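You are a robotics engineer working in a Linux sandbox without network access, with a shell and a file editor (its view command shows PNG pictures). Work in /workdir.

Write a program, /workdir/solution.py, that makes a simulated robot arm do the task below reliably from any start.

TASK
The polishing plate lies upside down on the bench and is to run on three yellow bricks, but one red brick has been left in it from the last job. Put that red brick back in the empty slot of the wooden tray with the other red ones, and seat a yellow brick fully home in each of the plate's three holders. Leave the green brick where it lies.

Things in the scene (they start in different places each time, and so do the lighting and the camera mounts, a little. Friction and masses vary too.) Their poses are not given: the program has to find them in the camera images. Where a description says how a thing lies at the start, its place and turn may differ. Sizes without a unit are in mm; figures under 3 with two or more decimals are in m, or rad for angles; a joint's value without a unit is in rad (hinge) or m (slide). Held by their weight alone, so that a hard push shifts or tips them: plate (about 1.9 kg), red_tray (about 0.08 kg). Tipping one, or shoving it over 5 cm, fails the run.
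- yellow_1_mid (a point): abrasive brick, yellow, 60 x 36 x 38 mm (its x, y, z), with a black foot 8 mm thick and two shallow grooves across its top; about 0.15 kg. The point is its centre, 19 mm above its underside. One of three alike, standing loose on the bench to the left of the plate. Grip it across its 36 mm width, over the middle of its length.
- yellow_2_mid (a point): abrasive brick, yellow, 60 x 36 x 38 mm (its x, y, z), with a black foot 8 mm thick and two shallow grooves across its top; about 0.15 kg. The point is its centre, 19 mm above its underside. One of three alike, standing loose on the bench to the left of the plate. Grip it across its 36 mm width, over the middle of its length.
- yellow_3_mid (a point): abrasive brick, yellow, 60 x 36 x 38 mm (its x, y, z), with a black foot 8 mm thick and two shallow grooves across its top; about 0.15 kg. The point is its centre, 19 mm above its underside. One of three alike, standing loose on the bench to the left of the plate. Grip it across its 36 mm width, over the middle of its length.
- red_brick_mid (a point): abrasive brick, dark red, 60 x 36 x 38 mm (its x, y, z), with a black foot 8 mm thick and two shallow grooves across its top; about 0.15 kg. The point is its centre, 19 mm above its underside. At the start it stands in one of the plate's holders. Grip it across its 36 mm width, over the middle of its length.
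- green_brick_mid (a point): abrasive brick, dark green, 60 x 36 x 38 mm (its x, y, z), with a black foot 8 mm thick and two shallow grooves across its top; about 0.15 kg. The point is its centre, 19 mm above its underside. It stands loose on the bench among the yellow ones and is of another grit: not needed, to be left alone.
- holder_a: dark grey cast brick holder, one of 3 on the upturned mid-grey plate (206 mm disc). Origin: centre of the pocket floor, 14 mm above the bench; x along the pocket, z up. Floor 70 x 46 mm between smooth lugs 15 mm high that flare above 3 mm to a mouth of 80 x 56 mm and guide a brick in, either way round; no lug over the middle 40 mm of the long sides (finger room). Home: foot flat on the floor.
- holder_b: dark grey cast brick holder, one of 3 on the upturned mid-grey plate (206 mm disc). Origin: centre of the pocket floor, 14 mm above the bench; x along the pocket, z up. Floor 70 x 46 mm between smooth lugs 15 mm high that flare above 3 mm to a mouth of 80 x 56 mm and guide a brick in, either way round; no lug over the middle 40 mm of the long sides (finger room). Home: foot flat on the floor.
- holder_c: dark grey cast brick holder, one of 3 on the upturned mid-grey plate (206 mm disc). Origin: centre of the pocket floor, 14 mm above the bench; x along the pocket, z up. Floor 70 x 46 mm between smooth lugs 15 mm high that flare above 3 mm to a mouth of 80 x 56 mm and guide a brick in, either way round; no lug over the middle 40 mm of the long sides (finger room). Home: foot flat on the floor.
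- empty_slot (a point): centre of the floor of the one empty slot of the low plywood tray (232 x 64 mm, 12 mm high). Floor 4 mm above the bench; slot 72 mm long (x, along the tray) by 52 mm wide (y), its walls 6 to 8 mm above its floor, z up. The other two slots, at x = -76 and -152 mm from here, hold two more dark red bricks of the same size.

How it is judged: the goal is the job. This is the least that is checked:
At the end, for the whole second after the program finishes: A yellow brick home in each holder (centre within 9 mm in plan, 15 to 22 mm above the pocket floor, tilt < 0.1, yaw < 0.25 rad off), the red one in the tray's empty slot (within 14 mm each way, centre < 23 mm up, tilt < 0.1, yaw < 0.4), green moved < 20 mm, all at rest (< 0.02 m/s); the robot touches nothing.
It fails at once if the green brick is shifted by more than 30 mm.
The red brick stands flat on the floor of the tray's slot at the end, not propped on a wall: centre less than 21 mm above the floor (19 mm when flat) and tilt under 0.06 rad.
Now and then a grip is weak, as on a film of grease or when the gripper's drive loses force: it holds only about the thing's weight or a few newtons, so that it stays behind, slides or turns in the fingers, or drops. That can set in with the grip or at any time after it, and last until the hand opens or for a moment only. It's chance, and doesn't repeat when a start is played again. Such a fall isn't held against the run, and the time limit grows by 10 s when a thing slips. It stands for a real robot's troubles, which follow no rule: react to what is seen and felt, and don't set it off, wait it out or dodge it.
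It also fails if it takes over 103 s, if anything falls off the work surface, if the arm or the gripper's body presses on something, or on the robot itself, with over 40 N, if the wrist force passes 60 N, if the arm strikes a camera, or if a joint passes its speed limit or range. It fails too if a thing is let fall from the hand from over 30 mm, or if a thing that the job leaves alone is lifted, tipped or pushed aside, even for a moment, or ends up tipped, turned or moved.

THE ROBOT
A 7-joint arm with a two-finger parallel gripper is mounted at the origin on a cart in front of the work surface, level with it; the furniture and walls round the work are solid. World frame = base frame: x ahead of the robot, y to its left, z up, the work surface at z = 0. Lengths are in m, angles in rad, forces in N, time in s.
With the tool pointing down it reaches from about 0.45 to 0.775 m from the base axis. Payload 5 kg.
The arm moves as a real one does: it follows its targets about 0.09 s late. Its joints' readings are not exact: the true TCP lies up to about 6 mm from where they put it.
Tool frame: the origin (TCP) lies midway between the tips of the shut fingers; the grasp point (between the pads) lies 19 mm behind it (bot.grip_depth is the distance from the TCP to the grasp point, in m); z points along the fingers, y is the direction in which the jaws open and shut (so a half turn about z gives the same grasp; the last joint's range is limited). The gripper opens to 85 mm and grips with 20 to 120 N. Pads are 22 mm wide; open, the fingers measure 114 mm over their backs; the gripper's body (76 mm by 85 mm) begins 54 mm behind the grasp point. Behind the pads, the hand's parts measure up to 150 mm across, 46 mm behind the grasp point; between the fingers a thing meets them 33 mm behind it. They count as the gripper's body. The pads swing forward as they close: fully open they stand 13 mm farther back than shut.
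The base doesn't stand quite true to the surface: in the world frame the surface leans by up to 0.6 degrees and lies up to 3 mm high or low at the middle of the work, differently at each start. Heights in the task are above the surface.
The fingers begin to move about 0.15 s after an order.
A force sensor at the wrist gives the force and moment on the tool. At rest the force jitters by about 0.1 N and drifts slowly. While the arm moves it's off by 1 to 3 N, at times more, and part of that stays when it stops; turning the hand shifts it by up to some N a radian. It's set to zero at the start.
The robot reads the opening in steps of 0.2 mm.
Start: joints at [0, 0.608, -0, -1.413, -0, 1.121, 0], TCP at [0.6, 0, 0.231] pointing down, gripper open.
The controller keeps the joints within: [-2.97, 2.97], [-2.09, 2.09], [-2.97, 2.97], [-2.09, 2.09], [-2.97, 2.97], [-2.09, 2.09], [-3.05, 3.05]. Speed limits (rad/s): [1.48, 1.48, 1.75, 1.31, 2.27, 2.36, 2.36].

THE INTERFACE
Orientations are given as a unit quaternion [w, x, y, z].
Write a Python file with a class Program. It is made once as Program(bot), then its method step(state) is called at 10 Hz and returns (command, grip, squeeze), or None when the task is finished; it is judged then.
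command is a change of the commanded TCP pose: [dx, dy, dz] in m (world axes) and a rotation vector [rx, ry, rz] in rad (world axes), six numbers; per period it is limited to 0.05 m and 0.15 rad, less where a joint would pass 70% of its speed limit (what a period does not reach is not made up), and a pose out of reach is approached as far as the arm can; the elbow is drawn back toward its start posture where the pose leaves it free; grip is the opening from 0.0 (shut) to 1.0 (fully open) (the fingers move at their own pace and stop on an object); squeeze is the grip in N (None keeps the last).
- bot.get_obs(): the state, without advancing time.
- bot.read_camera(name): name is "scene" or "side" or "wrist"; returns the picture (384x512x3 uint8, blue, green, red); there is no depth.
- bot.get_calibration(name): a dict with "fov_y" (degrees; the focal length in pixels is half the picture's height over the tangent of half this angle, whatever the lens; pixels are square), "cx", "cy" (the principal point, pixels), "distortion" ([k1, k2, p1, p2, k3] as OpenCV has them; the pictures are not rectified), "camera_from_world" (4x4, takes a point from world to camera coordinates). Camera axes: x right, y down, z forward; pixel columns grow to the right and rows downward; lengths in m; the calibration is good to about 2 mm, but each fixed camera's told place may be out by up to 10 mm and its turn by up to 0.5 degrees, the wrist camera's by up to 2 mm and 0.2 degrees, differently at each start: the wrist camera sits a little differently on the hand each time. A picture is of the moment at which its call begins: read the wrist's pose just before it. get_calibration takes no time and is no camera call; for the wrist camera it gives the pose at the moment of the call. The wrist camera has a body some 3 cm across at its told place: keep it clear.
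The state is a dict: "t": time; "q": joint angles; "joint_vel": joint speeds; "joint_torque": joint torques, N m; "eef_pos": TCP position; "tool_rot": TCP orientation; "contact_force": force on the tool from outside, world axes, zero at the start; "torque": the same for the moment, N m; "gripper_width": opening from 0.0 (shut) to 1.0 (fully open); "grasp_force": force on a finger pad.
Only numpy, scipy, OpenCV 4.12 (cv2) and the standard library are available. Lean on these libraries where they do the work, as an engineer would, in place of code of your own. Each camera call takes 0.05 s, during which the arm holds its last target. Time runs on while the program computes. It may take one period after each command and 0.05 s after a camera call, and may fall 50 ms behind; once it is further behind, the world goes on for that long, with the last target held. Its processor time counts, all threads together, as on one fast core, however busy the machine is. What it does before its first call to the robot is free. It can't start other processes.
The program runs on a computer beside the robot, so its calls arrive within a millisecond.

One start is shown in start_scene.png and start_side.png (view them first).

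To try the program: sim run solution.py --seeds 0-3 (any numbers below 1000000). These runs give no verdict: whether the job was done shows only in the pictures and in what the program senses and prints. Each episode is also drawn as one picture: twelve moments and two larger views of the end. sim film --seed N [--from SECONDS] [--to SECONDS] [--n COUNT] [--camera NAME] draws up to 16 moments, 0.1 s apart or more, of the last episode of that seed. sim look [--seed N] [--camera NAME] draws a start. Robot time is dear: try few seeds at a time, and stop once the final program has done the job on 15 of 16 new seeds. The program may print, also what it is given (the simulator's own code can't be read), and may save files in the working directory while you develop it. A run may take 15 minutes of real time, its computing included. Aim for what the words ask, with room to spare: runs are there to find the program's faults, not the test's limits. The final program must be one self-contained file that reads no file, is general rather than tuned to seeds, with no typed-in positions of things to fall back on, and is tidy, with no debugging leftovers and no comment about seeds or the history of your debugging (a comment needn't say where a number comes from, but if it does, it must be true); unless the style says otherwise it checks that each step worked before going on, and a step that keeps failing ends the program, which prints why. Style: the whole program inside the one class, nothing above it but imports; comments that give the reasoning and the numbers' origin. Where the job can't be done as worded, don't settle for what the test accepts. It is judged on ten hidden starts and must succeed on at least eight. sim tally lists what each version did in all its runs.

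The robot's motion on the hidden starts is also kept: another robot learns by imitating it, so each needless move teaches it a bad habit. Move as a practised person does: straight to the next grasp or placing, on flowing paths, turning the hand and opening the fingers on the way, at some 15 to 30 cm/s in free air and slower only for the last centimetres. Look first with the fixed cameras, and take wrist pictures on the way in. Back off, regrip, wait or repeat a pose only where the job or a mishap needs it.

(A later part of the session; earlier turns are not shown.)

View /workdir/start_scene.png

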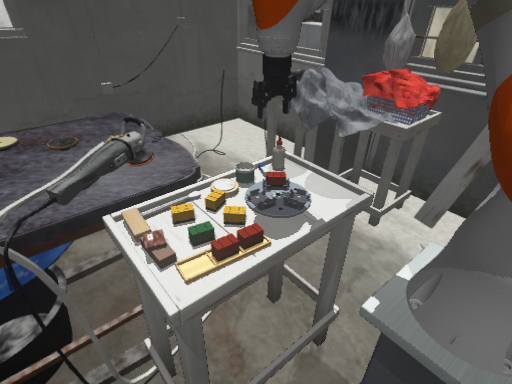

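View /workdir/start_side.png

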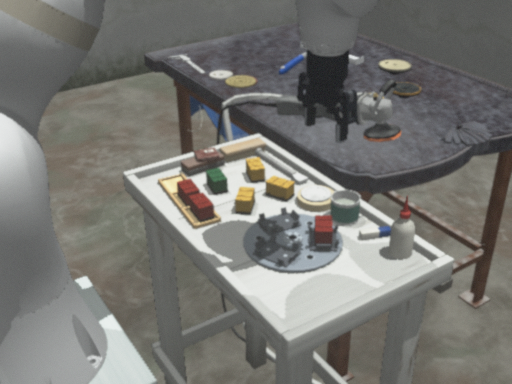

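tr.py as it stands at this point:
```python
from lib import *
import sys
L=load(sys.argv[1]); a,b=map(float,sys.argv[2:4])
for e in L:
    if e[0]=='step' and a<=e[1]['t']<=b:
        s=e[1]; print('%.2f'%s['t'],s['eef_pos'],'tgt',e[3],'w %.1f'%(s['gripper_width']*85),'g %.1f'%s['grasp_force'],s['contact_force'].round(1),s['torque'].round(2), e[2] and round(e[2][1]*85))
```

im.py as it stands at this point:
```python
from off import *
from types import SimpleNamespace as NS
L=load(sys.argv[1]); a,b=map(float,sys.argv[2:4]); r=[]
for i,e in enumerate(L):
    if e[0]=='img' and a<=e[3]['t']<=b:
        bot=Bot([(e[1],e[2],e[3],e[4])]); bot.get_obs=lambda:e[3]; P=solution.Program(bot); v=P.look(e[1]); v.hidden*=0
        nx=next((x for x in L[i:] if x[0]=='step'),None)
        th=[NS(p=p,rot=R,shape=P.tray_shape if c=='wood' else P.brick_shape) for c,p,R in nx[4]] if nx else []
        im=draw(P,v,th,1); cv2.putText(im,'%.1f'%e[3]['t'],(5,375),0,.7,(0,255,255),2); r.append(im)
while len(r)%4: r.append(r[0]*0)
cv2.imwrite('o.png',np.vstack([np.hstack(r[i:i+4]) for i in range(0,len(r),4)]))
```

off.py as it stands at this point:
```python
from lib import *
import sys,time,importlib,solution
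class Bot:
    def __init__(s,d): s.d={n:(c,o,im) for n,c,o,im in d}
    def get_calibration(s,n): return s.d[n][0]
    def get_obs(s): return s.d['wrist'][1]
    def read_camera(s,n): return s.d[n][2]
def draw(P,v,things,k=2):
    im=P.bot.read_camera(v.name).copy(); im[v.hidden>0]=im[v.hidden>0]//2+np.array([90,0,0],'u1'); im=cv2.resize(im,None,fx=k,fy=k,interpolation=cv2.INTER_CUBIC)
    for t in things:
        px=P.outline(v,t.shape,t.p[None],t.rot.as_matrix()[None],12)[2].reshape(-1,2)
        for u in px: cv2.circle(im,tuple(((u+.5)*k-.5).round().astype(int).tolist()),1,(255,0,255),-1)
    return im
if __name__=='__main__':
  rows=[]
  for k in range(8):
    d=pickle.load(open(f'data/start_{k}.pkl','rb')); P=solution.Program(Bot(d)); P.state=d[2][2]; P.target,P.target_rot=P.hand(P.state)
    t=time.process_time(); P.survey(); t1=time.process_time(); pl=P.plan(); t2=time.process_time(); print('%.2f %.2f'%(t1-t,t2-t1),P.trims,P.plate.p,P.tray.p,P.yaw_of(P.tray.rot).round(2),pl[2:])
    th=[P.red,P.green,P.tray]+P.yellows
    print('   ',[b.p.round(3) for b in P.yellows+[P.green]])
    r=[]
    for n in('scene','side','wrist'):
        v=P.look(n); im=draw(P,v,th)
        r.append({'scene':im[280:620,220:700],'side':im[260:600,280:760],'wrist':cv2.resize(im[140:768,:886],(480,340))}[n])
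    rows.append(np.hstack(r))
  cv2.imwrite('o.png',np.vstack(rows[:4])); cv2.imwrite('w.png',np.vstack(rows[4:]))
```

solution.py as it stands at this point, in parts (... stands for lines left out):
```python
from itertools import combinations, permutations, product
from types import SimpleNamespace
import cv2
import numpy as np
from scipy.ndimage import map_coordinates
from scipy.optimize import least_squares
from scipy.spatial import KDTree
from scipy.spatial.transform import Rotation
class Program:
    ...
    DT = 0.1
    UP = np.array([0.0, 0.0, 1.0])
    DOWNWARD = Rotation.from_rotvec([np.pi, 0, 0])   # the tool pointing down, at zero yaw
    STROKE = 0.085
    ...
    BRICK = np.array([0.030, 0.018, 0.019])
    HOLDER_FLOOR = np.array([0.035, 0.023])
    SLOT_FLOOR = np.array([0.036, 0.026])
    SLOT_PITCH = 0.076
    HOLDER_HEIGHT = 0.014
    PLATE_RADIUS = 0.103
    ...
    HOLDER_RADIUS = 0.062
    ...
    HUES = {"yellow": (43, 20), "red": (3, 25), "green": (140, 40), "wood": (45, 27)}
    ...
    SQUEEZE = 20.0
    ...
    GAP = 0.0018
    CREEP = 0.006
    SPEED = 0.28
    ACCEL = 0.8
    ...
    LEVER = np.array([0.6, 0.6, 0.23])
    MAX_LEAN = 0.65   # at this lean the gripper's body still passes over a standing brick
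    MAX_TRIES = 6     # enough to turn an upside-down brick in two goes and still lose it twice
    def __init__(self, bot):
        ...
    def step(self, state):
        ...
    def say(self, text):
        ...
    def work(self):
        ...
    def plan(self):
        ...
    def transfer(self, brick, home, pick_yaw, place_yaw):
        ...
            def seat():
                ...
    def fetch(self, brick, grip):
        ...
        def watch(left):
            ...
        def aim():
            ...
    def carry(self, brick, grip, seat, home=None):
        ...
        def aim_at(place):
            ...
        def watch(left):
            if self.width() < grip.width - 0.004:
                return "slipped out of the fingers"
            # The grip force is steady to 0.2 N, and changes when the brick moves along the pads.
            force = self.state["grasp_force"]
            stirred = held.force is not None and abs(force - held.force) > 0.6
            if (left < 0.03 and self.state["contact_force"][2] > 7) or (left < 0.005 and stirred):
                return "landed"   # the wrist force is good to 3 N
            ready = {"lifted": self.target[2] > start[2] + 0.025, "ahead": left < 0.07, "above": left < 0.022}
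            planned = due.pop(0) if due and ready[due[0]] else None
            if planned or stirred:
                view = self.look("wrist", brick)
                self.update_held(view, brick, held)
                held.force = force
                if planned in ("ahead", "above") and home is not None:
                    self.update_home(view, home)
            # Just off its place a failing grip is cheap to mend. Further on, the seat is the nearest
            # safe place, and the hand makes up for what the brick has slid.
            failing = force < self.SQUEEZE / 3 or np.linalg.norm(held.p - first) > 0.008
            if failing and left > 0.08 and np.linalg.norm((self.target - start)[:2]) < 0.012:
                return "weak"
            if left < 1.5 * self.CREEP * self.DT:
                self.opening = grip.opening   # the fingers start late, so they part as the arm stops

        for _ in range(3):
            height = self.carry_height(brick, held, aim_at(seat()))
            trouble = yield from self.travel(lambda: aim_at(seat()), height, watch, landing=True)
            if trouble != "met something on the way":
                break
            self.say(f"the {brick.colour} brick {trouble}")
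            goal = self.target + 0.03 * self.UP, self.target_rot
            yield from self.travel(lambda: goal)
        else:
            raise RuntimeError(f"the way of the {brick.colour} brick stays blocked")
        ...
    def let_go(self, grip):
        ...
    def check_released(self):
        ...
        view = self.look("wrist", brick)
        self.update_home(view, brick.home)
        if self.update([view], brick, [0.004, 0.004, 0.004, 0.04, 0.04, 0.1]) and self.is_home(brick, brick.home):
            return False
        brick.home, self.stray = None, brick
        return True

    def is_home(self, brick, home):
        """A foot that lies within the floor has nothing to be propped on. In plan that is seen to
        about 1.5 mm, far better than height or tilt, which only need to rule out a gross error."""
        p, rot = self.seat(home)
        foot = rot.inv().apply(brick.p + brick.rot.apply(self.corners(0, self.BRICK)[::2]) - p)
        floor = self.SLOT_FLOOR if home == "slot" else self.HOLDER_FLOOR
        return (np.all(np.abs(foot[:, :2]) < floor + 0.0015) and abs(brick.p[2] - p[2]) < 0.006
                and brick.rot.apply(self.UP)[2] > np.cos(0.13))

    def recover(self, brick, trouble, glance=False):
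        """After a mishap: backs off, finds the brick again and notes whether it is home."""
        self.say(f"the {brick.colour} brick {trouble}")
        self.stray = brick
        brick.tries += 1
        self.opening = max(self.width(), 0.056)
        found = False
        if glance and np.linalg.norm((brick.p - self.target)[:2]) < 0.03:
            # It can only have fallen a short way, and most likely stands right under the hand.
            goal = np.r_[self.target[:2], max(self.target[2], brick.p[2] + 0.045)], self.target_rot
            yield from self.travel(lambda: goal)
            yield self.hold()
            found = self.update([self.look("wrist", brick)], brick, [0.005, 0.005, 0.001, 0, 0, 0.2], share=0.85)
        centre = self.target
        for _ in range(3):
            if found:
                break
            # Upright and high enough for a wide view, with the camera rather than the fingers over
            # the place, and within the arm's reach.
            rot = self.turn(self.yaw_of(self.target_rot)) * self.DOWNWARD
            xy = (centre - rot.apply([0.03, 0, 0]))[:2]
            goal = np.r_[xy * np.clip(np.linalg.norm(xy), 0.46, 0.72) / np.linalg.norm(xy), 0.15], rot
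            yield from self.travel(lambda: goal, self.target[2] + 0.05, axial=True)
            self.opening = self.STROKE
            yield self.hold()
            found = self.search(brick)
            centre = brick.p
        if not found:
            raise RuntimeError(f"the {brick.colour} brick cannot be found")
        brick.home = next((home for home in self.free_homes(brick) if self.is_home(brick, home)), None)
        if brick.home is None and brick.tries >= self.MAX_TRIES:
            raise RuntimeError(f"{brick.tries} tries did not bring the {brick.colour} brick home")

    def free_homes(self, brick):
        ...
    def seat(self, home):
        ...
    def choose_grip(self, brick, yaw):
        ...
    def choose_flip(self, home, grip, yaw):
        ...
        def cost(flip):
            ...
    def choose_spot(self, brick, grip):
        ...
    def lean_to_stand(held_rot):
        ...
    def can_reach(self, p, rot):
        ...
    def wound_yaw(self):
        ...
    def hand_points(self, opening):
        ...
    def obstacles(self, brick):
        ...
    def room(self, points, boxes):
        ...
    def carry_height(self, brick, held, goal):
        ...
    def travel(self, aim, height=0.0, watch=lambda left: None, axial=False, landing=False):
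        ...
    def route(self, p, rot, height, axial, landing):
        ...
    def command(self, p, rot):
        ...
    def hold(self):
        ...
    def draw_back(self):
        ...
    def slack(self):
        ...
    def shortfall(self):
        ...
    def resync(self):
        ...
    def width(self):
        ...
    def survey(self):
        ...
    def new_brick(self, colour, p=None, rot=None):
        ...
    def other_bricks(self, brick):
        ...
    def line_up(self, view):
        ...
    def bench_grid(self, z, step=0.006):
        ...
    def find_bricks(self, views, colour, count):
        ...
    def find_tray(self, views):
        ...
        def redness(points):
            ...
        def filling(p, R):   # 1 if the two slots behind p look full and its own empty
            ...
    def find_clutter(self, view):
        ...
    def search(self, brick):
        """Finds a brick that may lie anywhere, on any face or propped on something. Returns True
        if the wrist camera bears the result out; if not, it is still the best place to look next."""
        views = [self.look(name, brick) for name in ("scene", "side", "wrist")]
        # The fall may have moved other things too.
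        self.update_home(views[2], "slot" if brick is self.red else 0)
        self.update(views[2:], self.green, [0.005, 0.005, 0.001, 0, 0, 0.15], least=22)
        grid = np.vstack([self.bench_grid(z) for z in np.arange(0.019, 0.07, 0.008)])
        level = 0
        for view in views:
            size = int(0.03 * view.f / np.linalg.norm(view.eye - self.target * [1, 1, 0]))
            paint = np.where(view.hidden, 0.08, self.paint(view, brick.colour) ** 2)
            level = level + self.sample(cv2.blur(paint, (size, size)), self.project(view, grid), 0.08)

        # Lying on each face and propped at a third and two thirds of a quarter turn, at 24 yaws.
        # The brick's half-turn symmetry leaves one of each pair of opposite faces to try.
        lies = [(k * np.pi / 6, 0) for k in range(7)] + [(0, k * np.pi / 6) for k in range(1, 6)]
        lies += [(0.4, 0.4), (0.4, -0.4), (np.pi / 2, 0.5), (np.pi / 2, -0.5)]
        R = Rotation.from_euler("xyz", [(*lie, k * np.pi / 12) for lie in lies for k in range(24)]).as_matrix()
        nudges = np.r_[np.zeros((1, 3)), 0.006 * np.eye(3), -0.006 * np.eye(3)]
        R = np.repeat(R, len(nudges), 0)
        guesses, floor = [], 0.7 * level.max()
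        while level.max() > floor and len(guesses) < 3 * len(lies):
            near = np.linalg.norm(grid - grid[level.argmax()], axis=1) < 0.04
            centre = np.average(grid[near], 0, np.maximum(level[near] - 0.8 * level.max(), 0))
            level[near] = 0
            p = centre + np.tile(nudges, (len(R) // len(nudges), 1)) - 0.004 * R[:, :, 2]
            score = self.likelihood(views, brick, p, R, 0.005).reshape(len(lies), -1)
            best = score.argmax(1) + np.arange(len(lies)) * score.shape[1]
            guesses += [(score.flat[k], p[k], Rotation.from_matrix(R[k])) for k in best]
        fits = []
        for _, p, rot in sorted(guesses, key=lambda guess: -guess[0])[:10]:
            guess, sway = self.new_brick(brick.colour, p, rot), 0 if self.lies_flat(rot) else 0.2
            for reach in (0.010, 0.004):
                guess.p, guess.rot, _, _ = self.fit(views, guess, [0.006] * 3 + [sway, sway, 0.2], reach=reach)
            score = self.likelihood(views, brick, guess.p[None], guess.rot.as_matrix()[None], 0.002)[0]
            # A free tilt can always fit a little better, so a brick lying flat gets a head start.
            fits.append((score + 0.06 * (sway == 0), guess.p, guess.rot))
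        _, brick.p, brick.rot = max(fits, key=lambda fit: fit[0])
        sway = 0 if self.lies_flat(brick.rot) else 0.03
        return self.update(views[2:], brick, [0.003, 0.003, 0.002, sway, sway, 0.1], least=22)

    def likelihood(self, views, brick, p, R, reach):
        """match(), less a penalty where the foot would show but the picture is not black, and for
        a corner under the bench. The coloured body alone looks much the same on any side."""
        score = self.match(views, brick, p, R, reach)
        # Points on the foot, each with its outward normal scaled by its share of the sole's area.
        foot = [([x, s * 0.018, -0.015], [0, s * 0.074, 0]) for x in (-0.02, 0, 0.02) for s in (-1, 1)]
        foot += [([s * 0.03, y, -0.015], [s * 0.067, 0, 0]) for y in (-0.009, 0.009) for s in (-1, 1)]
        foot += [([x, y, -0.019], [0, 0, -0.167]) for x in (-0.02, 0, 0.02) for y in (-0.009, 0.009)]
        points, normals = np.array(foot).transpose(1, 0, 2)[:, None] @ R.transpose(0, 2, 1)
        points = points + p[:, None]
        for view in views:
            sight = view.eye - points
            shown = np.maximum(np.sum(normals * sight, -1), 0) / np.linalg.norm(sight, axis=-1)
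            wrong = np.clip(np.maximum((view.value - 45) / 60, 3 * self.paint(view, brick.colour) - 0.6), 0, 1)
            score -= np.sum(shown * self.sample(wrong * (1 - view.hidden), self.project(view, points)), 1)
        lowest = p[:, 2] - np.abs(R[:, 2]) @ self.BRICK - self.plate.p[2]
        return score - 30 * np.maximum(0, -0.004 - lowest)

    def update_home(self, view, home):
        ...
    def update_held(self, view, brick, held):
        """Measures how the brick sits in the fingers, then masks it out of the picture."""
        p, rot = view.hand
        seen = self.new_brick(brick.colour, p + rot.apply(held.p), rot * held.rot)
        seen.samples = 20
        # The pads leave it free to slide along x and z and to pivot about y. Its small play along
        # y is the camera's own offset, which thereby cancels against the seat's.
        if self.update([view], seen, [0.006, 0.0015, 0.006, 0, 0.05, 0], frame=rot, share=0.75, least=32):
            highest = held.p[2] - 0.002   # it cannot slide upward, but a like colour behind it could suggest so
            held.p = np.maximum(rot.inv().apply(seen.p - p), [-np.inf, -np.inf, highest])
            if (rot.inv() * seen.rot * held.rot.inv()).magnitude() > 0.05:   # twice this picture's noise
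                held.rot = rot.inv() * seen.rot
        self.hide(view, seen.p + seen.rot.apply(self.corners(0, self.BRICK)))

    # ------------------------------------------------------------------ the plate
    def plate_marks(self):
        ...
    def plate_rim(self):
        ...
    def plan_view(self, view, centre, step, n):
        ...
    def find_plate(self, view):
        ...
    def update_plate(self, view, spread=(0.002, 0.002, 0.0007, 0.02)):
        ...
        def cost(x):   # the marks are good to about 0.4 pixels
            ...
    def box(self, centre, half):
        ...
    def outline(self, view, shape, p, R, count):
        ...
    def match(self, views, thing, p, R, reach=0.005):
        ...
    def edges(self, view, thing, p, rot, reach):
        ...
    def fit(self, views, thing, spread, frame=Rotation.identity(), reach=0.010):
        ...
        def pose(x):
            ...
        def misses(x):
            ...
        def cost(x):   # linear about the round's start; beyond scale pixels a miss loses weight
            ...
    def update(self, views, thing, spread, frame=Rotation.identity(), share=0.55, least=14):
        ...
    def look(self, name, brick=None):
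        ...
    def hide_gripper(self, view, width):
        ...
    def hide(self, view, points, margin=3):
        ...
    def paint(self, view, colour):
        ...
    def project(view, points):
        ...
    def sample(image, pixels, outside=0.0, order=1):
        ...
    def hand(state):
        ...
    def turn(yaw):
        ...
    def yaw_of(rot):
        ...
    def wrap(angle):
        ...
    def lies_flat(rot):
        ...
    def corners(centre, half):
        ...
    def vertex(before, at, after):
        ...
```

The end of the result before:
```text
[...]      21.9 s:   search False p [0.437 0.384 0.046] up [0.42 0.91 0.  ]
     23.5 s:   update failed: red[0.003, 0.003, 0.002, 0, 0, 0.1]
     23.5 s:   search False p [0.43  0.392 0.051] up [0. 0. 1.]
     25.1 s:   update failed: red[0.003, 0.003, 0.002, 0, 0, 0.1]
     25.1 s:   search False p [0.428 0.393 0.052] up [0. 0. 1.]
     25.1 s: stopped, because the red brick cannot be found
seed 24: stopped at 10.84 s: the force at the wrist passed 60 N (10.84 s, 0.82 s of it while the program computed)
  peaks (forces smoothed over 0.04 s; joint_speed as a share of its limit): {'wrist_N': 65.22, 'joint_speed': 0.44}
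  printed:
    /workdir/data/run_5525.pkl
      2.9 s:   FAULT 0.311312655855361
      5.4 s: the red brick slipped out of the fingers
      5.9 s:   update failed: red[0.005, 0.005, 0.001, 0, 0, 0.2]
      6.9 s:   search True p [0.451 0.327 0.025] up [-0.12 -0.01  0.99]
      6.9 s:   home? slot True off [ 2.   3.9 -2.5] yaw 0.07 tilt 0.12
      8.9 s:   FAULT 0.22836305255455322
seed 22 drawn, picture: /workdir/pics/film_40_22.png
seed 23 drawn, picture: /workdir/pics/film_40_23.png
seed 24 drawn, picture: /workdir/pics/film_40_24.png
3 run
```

```bash
cd /workdir; python3 tr.py 8cfd 17.1 18; python3 tr.py 5525 10.1 11; python3 im.py 7d69 5.4 14; cp o.png a.png; python3 im.py 5525 5 7.2; sim film --seed 22 --from 17.2 --to 17.9 --n 8 --camera wrist
```

View /workdir/a.png

View /workdir/o.png

```text
17.19 [0.5274 0.1413 0.0646] tgt [0.5334 0.1083 0.0717] w 35.5 g 20.2 [-0.2  1.   0.1] [0.07 0.01 0.  ] 0
17.29 [0.5307 0.1244 0.0706] tgt [0.5384 0.0813 0.0717] w 35.5 g 20.2 [-0.7  0.4 -0.2] [0.07 0.01 0.01] 0
17.39 [0.5349 0.1017 0.0716] tgt [0.5434 0.0544 0.0716] w 35.5 g 20.2 [-0.2  1.9 -2.2] [0.06 0.01 0.01] 0
17.49 [0.5398 0.0752 0.0716] tgt [0.5473 0.0335 0.0681] w 35.5 g 20.2 [-1.  -0.7 -2. ] [-0.01 -0.   -0.01] 0
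17.59 [0.5445 0.0501 0.0705] tgt [0.5496 0.021  0.0573] w 35.5 g 20.2 [-0.  -1.2 -0.5] [-0.07 -0.02  0.01] 0
17.69 [0.5479 0.0313 0.065 ] tgt [0.55   0.0184 0.0508] w 35.5 g 20.2 [ 0.9 -1.4  1.3] [-0.06 -0.04  0.  ] 0
17.84 [0.5498 0.0205 0.0558] tgt [0.5498 0.0205 0.0568] w 25.5 g 28.8 [-11.6  10.2  64.7] [ 1.24  3.05 -0.31] 0
10.17 [0.5121 0.1384 0.0851] tgt [0.5024 0.0916 0.0851] w 35.5 g 20.3 [-0.4  0.9 -1.4] [-0.01 -0.01  0.  ] 0
10.27 [0.5068 0.1119 0.0851] tgt [0.4976 0.0674 0.085 ] w 35.5 g 20.3 [-0.8  0.8 -1.3] [ 0.   -0.01 -0.03] 0
10.37 [0.5016 0.0861 0.085 ] tgt [0.494  0.05   0.0803] w 35.5 g 20.3 [-0.5 -0.5 -1.7] [-0.02 -0.01  0.01] 0
10.47 [0.4971 0.0638 0.0835] tgt [0.4917 0.0386 0.0684] w 35.5 g 20.2 [-0.4 -0.8 -1.4] [-0.06  0.   -0.01] 0
10.57 [0.4939 0.0478 0.0769] tgt [0.4908 0.0338 0.0531] w 35.5 g 20.2 [-0.6 -1.6 -0. ] [-0.06  0.01  0.  ] 0
10.67 [0.4919 0.038  0.0645] tgt [0.4915 0.0338 0.0469] w 35.5 g 20.2 [-0.8 -0.8  0.4] [-0.05  0.02 -0.  ] 0
10.82 [0.4913 0.0337 0.0517] tgt [0.4913 0.0337 0.0527] w 25.5 g 36.9 [ -7.3 -11.1  72.7] [-3.89  0.69 -0.29] 0
picture: /workdir/pics/part_2_22.png
```

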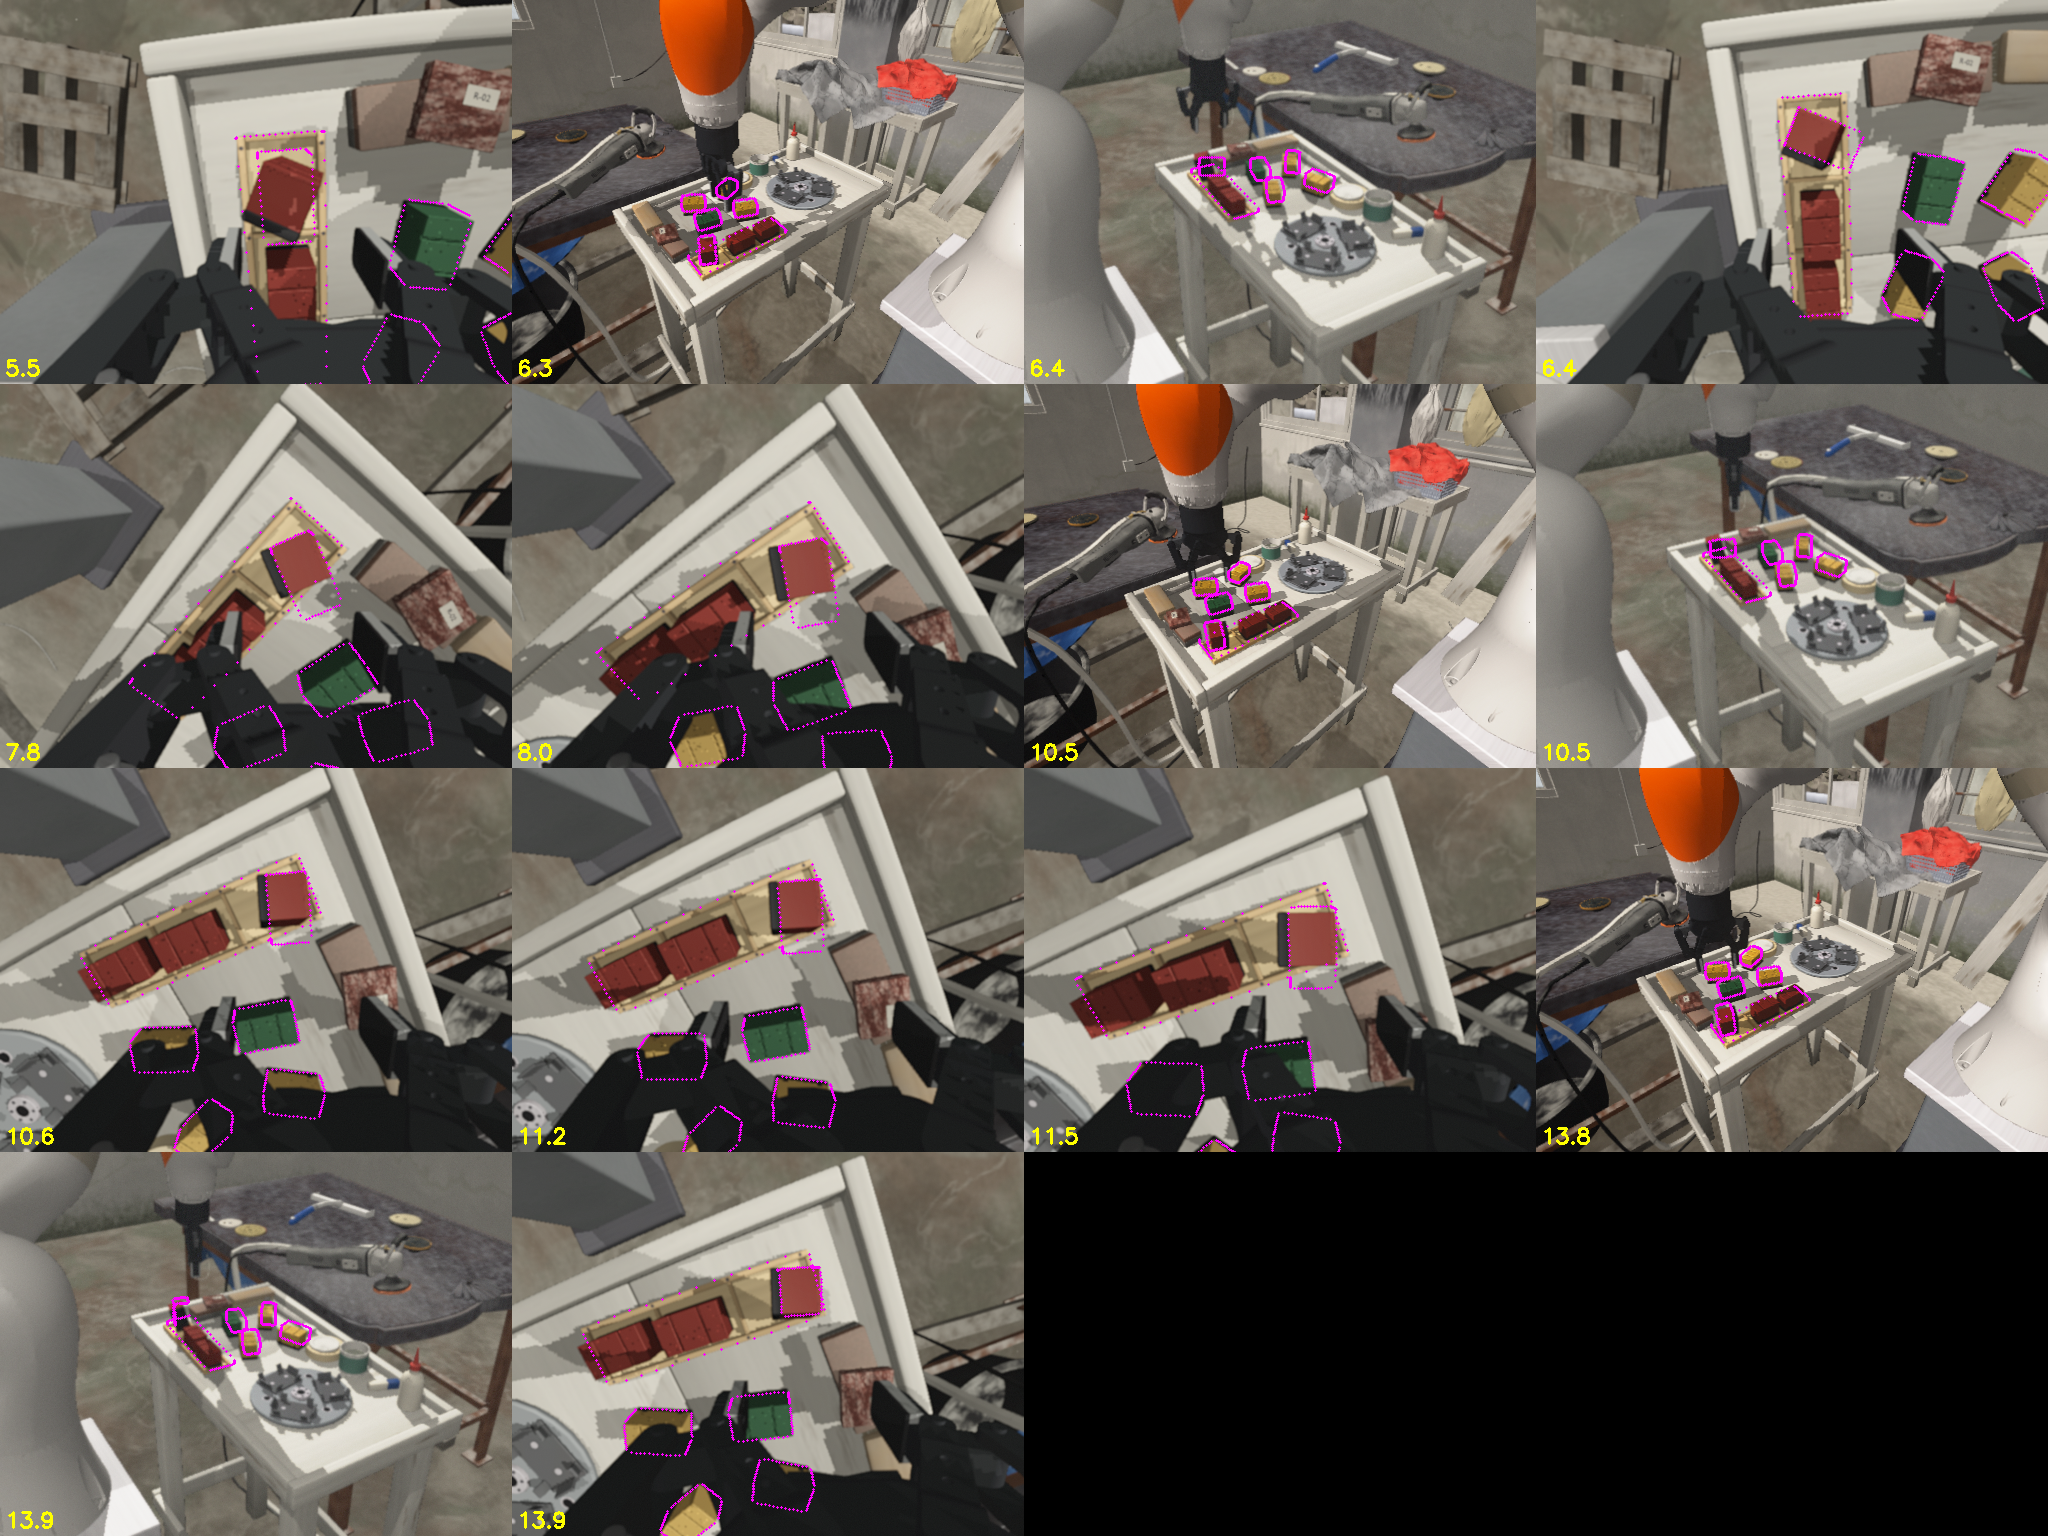

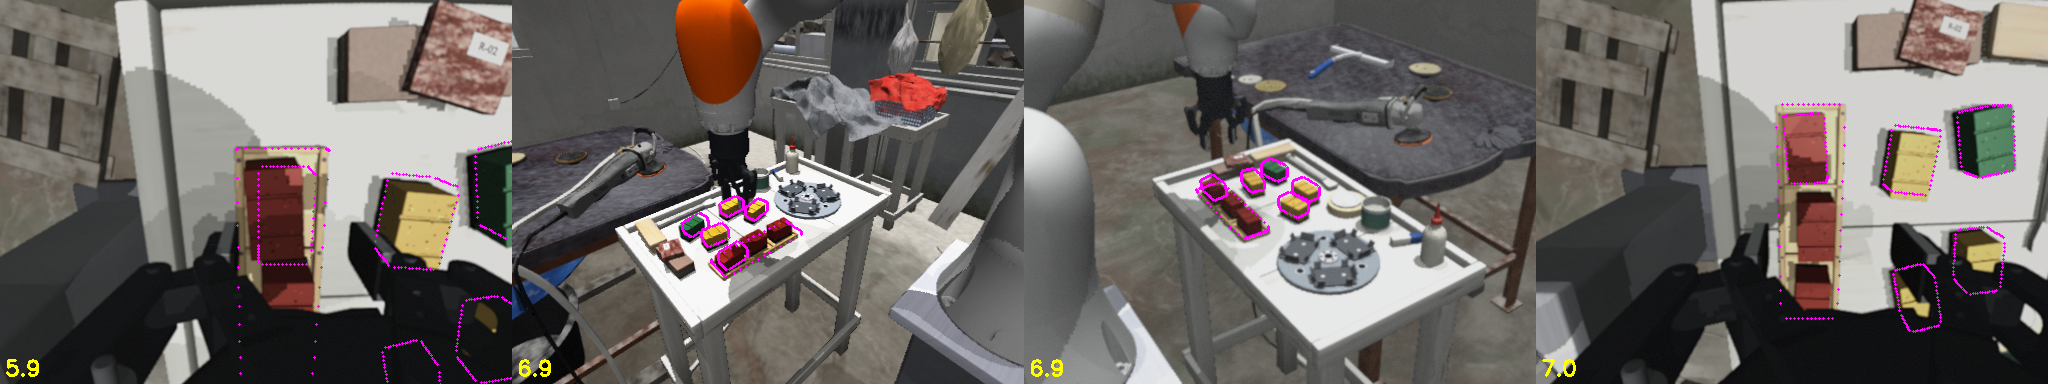

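```bash
cd /workdir; cat > rs.py <<'E'
from off import *
import os
T=[]
for name in ('07b0','20b1','eb08','53ae','3277','8cfd','7d69','5525'):
    L=load(name); I=[e for e in L if e[0]=='img']
    P=solution.Program(Bot([e[1:] for e in I[:3]])); P.state=I[0][3]; P.target,P.target_rot=P.hand(P.state); P.survey()
    for i,e in enumerate(L):
        if i>3 and e[0]=='img' and e[1]=='scene':
            before=[x for x in L[:i] if x[0]=='step'][-1]; after=next(x for x in L[i:] if x[0]=='step')
            things=P.yellows+[P.red,P.green,P.tray]
            for t,(c,p,R) in zip(things,before[4]): t.p,t.rot=p,R
            b=things[int(np.argmax([np.linalg.norm(x[1]-y[1]) for x,y in zip(before[4][:4],after[4][:4])]))]
            P.bot=Bot([x[1:] for x in L[i:i+3]]); P.target,P.target_rot=P.hand(L[i+2][3])
            t0=time.process_time(); ok=P.search(b); t0=time.process_time()-t0
            v=P.look('wrist',b); _,_,a,n=P.fit([v],b,[.001]*3+[0,0,.01])
            print(len(T),name,'%.1f'%e[3]['t'],ok,b.p.round(3),b.rot.apply(P.UP).round(2),'%d/%d %.1fs'%(a,n,t0))
            v.hidden*=0; im=draw(P,v,[b],2); u=(P.project(v,b.p)*2).astype(int); im=cv2.copyMakeBorder(im,120,120,120,120,0); im=im[u[1]:u[1]+240,u[0]:u[0]+240].copy(); cv2.putText(im,str(len(T)),(3,20),0,.7,(255,255,0),2); T.append(im)
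while len(T)%8: T.append(T[0]*0)
cv2.imwrite('o.png',np.vstack([np.hstack(T[i:i+8]) for i in range(0,len(T),8)]))
E
python3 - <<'E'
s=open('solution.py').read()
def rep(a,b):
    global s
    assert s.count(a)==1,a
    s=s.replace(a,b)
rep('''        lies += [(0.4, 0.4), (0.4, -0.4), (np.pi / 2, 0.5), (np.pi / 2, -0.5)]
''','''        lies += [(0.4, 0.4), (0.4, -0.4), (np.pi / 2, 0.5), (np.pi / 2, -0.5), (np.pi / 2, 1.1), (np.pi / 2, -1.1)]
''')
a=s.index("        fits = []\n"); b=s.index("    def likelihood(")
s=s[:a]+'''        fits = []
        for _, p, rot in sorted(guesses, key=lambda guess: -guess[0])[:12]:
            guess = self.new_brick(brick.colour, p, rot)
            # A guess that lies flat is fitted so first, and then with its tilt free as well.
            for sway in (0, 0.2) if self.lies_flat(rot) else (0.2, 0.2):
                guess.p, guess.rot, _, _ = self.fit(views, guess, [0.006] * 3 + [sway, sway, 0.2])
                score = self.likelihood(views, brick, guess.p[None], guess.rot.as_matrix()[None], 0.002)[0]
                # A free tilt can always fit a little better, so lying flat gets a head start.
                fits.append((score + 0.04 * (sway == 0), guess.p, guess.rot))
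        # The wrist camera's picture is the sharpest, and has the last word among the best.
        finalists = []
        for score, p, rot in sorted(fits, key=lambda fit: -fit[0])[:6]:
            guess, sway = self.new_brick(brick.colour, p, rot), 0 if self.lies_flat(rot) else 0.03
            p, rot, agree, in_sight = self.fit(views[2:], guess, [0.003, 0.003, 0.002, sway, sway, 0.1], reach=0.005)
            finalists.append((score + 0.5 * agree / (in_sight + 1), agree >= max(22, 0.65 * in_sight), p, rot))
        _, borne_out, brick.p, brick.rot = max(finalists, key=lambda fit: fit[0])
        return borne_out

'''+s[b:]
open('solution.py','w').write(s)
E
OMP_NUM_THREADS=1 python3 rs.py
```

View /workdir/o.png

```text
0 07b0 5.7 True [0.447 0.32  0.046] [0.19 0.87 0.46] 60/60 0.7s
1 07b0 15.8 True [0.575 0.268 0.024] [0. 0. 1.] 60/60 0.5s
2 07b0 24.5 True [0.603 0.117 0.025] [0. 0. 1.] 40/40 0.6s
3 07b0 32.9 True [0.556 0.136 0.026] [ 0.11 -0.11  0.99] 60/60 0.7s
4 07b0 38.8 True [0.586 0.127 0.024] [0. 0. 1.] 60/60 0.7s
5 07b0 48.6 True [0.506 0.093 0.029] [0.11 0.27 0.96] 58/60 0.7s
6 20b1 5.3 True [0.518 0.262 0.039] [ 0.21  0.77 -0.6 ] 53/60 0.7s
7 20b1 14.2 True [0.419 0.127 0.024] [ 0.09  1.   -0.02] 58/60 0.6s
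8 20b1 23.9 True [0.42  0.12  0.025] [0. 0. 1.] 60/60 0.6s
9 20b1 34.4 True [0.609 0.08  0.032] [0.14 0.22 0.96] 55/60 0.7s
10 20b1 44.0 True [0.519 0.066 0.048] [ 0.05 -0.32  0.94] 60/60 0.6s
11 20b1 54.2 True [ 0.483 -0.031  0.046] [-0.38 -0.27  0.88] 58/60 0.7s
12 eb08 5.6 True [0.523 0.27  0.022] [0.93 0.37 0.07] 48/60 0.6s
13 eb08 15.8 True [0.62  0.087 0.022] [0.03 0.02 1.  ] 60/60 0.6s
14 eb08 23.9 True [0.567 0.311 0.023] [-0.11 -0.01  0.99] 60/60 0.6s
15 eb08 29.5 True [ 0.589 -0.003  0.043] [-0.   -0.26  0.97] 60/60 0.6s
16 eb08 38.5 True [0.528 0.124 0.021] [-0.12 -0.01  0.99] 46/46 0.6s
17 eb08 48.8 True [ 0.5   -0.075  0.033] [-0.49 -0.87  0.  ] 36/40 0.7s
18 eb08 58.7 True [0.615 0.12  0.03 ] [-0.35 -0.19  0.92] 49/60 0.6s
19 eb08 63.3 True [0.61  0.121 0.03 ] [-0.34 -0.01  0.94] 60/60 0.6s
20 53ae 5.4 True [0.488 0.291 0.019] [1.   0.08 0.04] 52/60 0.6s
21 3277 5.0 True [0.478 0.14  0.027] [0. 0. 1.] 60/60 0.7s
22 3277 14.0 True [0.607 0.092 0.03 ] [0.11 0.18 0.98] 57/60 0.7s
23 3277 28.6 True [ 0.472 -0.038  0.047] [-0.95 -0.3   0.07] 54/60 0.6s
24 3277 36.7 True [0.493 0.166 0.026] [-0.95 -0.29  0.08] 36/40 0.6s
25 3277 43.8 True [0.497 0.168 0.026] [-0.95 -0.31  0.08] 36/40 0.7s
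26 3277 50.9 True [0.497 0.168 0.025] [-0.94 -0.32  0.09] 49/60 0.6s
27 3277 58.0 True [0.498 0.167 0.025] [-0.93 -0.35  0.09] 50/60 0.7s
28 3277 65.1 True [0.499 0.167 0.026] [-0.92 -0.38  0.09] 36/40 0.7s
29 8cfd 4.9 True [0.491 0.229 0.021] [0. 0. 1.] 51/60 0.6s
30 7d69 6.3 True [0.445 0.369 0.045] [ 0.47  0.88 -0.01] 58/60 0.7s
31 7d69 10.5 False [0.454 0.38  0.03 ] [0. 0. 1.] 34/60 0.8s
32 7d69 13.8 True [0.442 0.383 0.047] [0.3  0.96 0.  ] 48/60 0.7s
33 7d69 17.6 True [0.446 0.381 0.045] [ 0.33  0.94 -0.01] 59/60 0.7s
34 7d69 21.9 True [0.442 0.382 0.045] [ 0.4   0.92 -0.01] 60/60 0.6s
35 7d69 23.5 True [0.442 0.384 0.044] [-0.91  0.4   0.12] 45/60 0.7s
36 7d69 25.1 True [0.442 0.386 0.045] [-0.91  0.42  0.02] 50/60 0.7s
37 5525 6.9 True [0.451 0.327 0.025] [-0.12 -0.01  0.99] 59/60 0.6s
```

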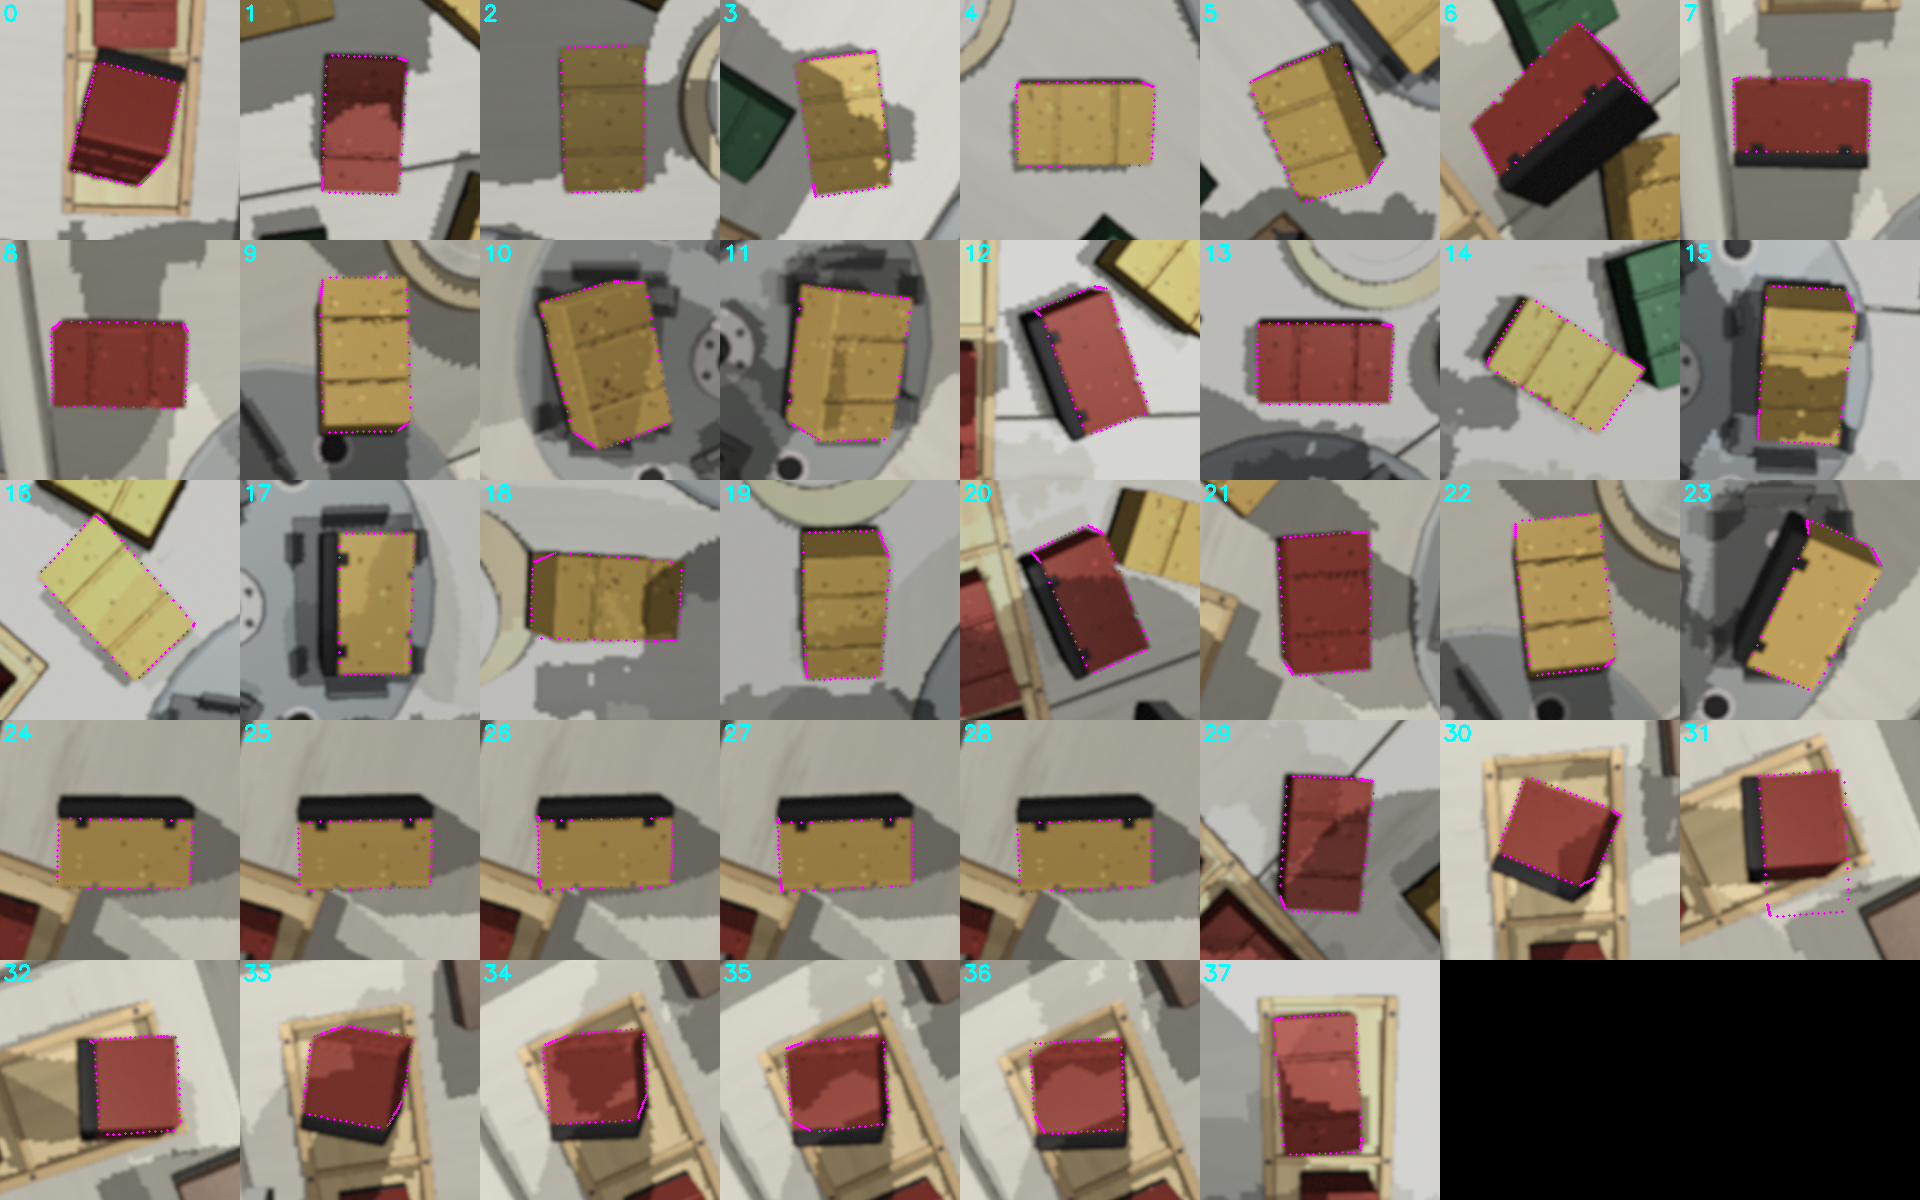

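```bash
cd /workdir; python3 - <<'E'
s=open('solution.py').read()
def rep(a,b):
    global s
    assert s.count(a)==1,a
    s=s.replace(a,b)
rep("0.04 * (sway == 0)","0.1 * (sway == 0)")
rep("(view.value - 45) / 60","(view.value - 65) / 40")
rep("nudges = np.r_[np.zeros((1, 3)), 0.006 * np.eye(3), -0.006 * np.eye(3)]","nudges = np.r_[np.outer([-0.014, 0, 0.014], self.UP), 0.006 * np.eye(3), -0.006 * np.eye(3)]")
rep('''                self.update_held(view, brick, held)
                held.force = force
''','''                held.force = force
                # Over the tray's red bricks the red one cannot be told apart, so that picture is excused.
                if not self.update_held(view, brick, held) and left < 0.07 and (stirred or planned == "above"):
                    return "is not to be seen in the fingers"   # it may just have fallen: don't go down on it
''')
rep('''            if trouble != "met something on the way":
                break
''','''            if trouble not in ("met something on the way", "is not to be seen in the fingers"):
                break
''')
rep('''            yield from self.travel(lambda: goal)
        else:
            raise RuntimeError(f"the way of the {brick.colour} brick stays blocked")''','''            yield from self.travel(lambda: goal)
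        else:
            raise RuntimeError(f"the {brick.colour} brick could not be brought down in three tries")''')
rep('''        """Measures how the brick sits in the fingers, then masks it out of the picture."""''','''        """Measures how the brick sits in the fingers, then masks it out of the picture. Returns
        whether it was seen there."""''')
rep('''        if self.update([view], seen, [0.006, 0.0015, 0.006, 0, 0.05, 0], frame=rot, share=0.75, least=32):
''','''        found = self.update([view], seen, [0.006, 0.0015, 0.006, 0, 0.05, 0], frame=rot, share=0.7, least=30)
        if found:
''')
rep('''        self.hide(view, seen.p + seen.rot.apply(self.corners(0, self.BRICK)))
''','''        self.hide(view, seen.p + seen.rot.apply(self.corners(0, self.BRICK)))
        return found
''')
rep("def is_home(self, brick, home):","def is_home(self, brick, home, tolerance=0.0015):")
rep("floor + 0.0015)","floor + tolerance)")
rep('''        brick.home = next((home for home in self.free_homes(brick) if self.is_home(brick, home)), None)
''','''        # A brick that fell may be propped on a wall, so it gets no benefit of the doubt.
        brick.home = next((home for home in self.free_homes(brick) if self.is_home(brick, home, -0.001)), None)
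''')
open('solution.py','w').write(s)
w=open('wrap.txt').read().replace("def is_home(s,b,h):","def is_home(s,b,h,*a):").replace("is_home(b,h)","is_home(b,h,*a)"); open('wrap.txt','w').write(w)
E
OMP_NUM_THREADS=1 python3 rs.py | awk '$1==3||$1==13||$1==14||$1==16||$1>28||$4=="False"'; sed -n '/def carry(/,/def let_go/p' solution.py
```

```text
3 07b0 32.9 True [0.557 0.134 0.025] [0. 0. 1.] 60/60 0.5s
13 eb08 15.8 True [0.62  0.087 0.022] [0. 0. 1.] 59/60 0.5s
14 eb08 23.9 True [0.567 0.311 0.023] [-0.11 -0.01  0.99] 60/60 0.7s
16 eb08 38.5 True [0.526 0.124 0.022] [0. 0. 1.] 54/56 0.7s
29 8cfd 4.9 True [0.491 0.229 0.021] [0. 0. 1.] 51/60 0.6s
30 7d69 6.3 True [0.445 0.369 0.045] [ 0.47  0.88 -0.01] 58/60 0.8s
31 7d69 10.5 True [0.447 0.375 0.045] [ 0.37  0.93 -0.01] 58/60 0.8s
32 7d69 13.8 True [0.448 0.382 0.045] [ 0.32  0.95 -0.  ] 58/60 0.7s
33 7d69 17.6 True [0.446 0.381 0.045] [ 0.33  0.94 -0.01] 59/60 0.6s
34 7d69 21.9 True [0.442 0.381 0.045] [ 0.4   0.92 -0.01] 60/60 0.6s
35 7d69 23.5 True [0.442 0.381 0.045] [ 0.4   0.92 -0.  ] 59/60 0.6s
36 7d69 25.1 True [0.441 0.382 0.045] [ 0.41  0.91 -0.01] 59/60 0.6s
37 5525 6.9 True [0.449 0.327 0.026] [0. 0. 1.] 60/60 0.6s
    def carry(self, brick, grip, seat, home=None):
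        """Takes the gripped brick to the pose seat() and lets go. Returns None, or what went wrong."""
        source = brick.p, brick.rot
        # The brick's pose in the tool's frame, and the grip force when that was last seen.
        held = SimpleNamespace(p=-grip.rot.inv().apply(grip.p), rot=grip.rot.inv(), force=None)
        start, first = self.target, held.p
        due = ["lifted"] + ["ahead"] * (home == "slot") + ["above"]

        def aim_at(place):
            p, rot = place
            rot = rot * held.rot.inv()
            return p + self.GAP * self.UP - rot.apply(held.p), rot

        def watch(left):
            if self.width() < grip.width - 0.004:
                return "slipped out of the fingers"
            # The grip force is steady to 0.2 N, and changes when the brick moves along the pads.
            force = self.state["grasp_force"]
            stirred = held.force is not None and abs(force - held.force) > 0.6
            if (left < 0.03 and self.state["contact_force"][2] > 7) or (left < 0.005 and stirred):
                return "landed"   # the wrist force is good to 3 N
            ready = {"lifted": self.target[2] > start[2] + 0.025, "ahead": left < 0.07, "above": left < 0.022}
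            planned = due.pop(0) if due and ready[due[0]] else None
            if planned or stirred:
                view = self.look("wrist", brick)
                held.force = force
                # Over the tray's red bricks the red one cannot be told apart, so that picture is excused.
                if not self.update_held(view, brick, held) and left < 0.07 and (stirred or planned == "above"):
                    return "is not to be seen in the fingers"   # it may just have fallen: don't go down on it
                if planned in ("ahead", "above") and home is not None:
                    self.update_home(view, home)
            # Just off its place a failing grip is cheap to mend. Further on, the seat is the nearest
            # safe place, and the hand makes up for what the brick has slid.
            failing = force < self.SQUEEZE / 3 or np.linalg.norm(held.p - first) > 0.008
            if failing and left > 0.08 and np.linalg.norm((self.target - start)[:2]) < 0.012:
                return "weak"
            if left < 1.5 * self.CREEP * self.DT:
                self.opening = grip.opening   # the fingers start late, so they part as the arm stops

        for _ in range(3):
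            height = self.carry_height(brick, held, aim_at(seat()))
            trouble = yield from self.travel(lambda: aim_at(seat()), height, watch, landing=True)
            if trouble not in ("met something on the way", "is not to be seen in the fingers"):
                break
            self.say(f"the {brick.colour} brick {trouble}")
            goal = self.target + 0.03 * self.UP, self.target_rot
            yield from self.travel(lambda: goal)
        else:
            raise RuntimeError(f"the {brick.colour} brick could not be brought down in three tries")
        if trouble == "weak":
            due.clear()
            yield from self.travel(lambda: aim_at(source), watch=watch, landing=True)
            trouble = "was slipping and was put back"
        brick.p, brick.rot = min((source, seat()), key=lambda pose: np.linalg.norm((pose[0] - self.target)[:2]))
        yield from self.let_go(grip)
        return None if trouble == "landed" else trouble

    def let_go(self, grip):
```

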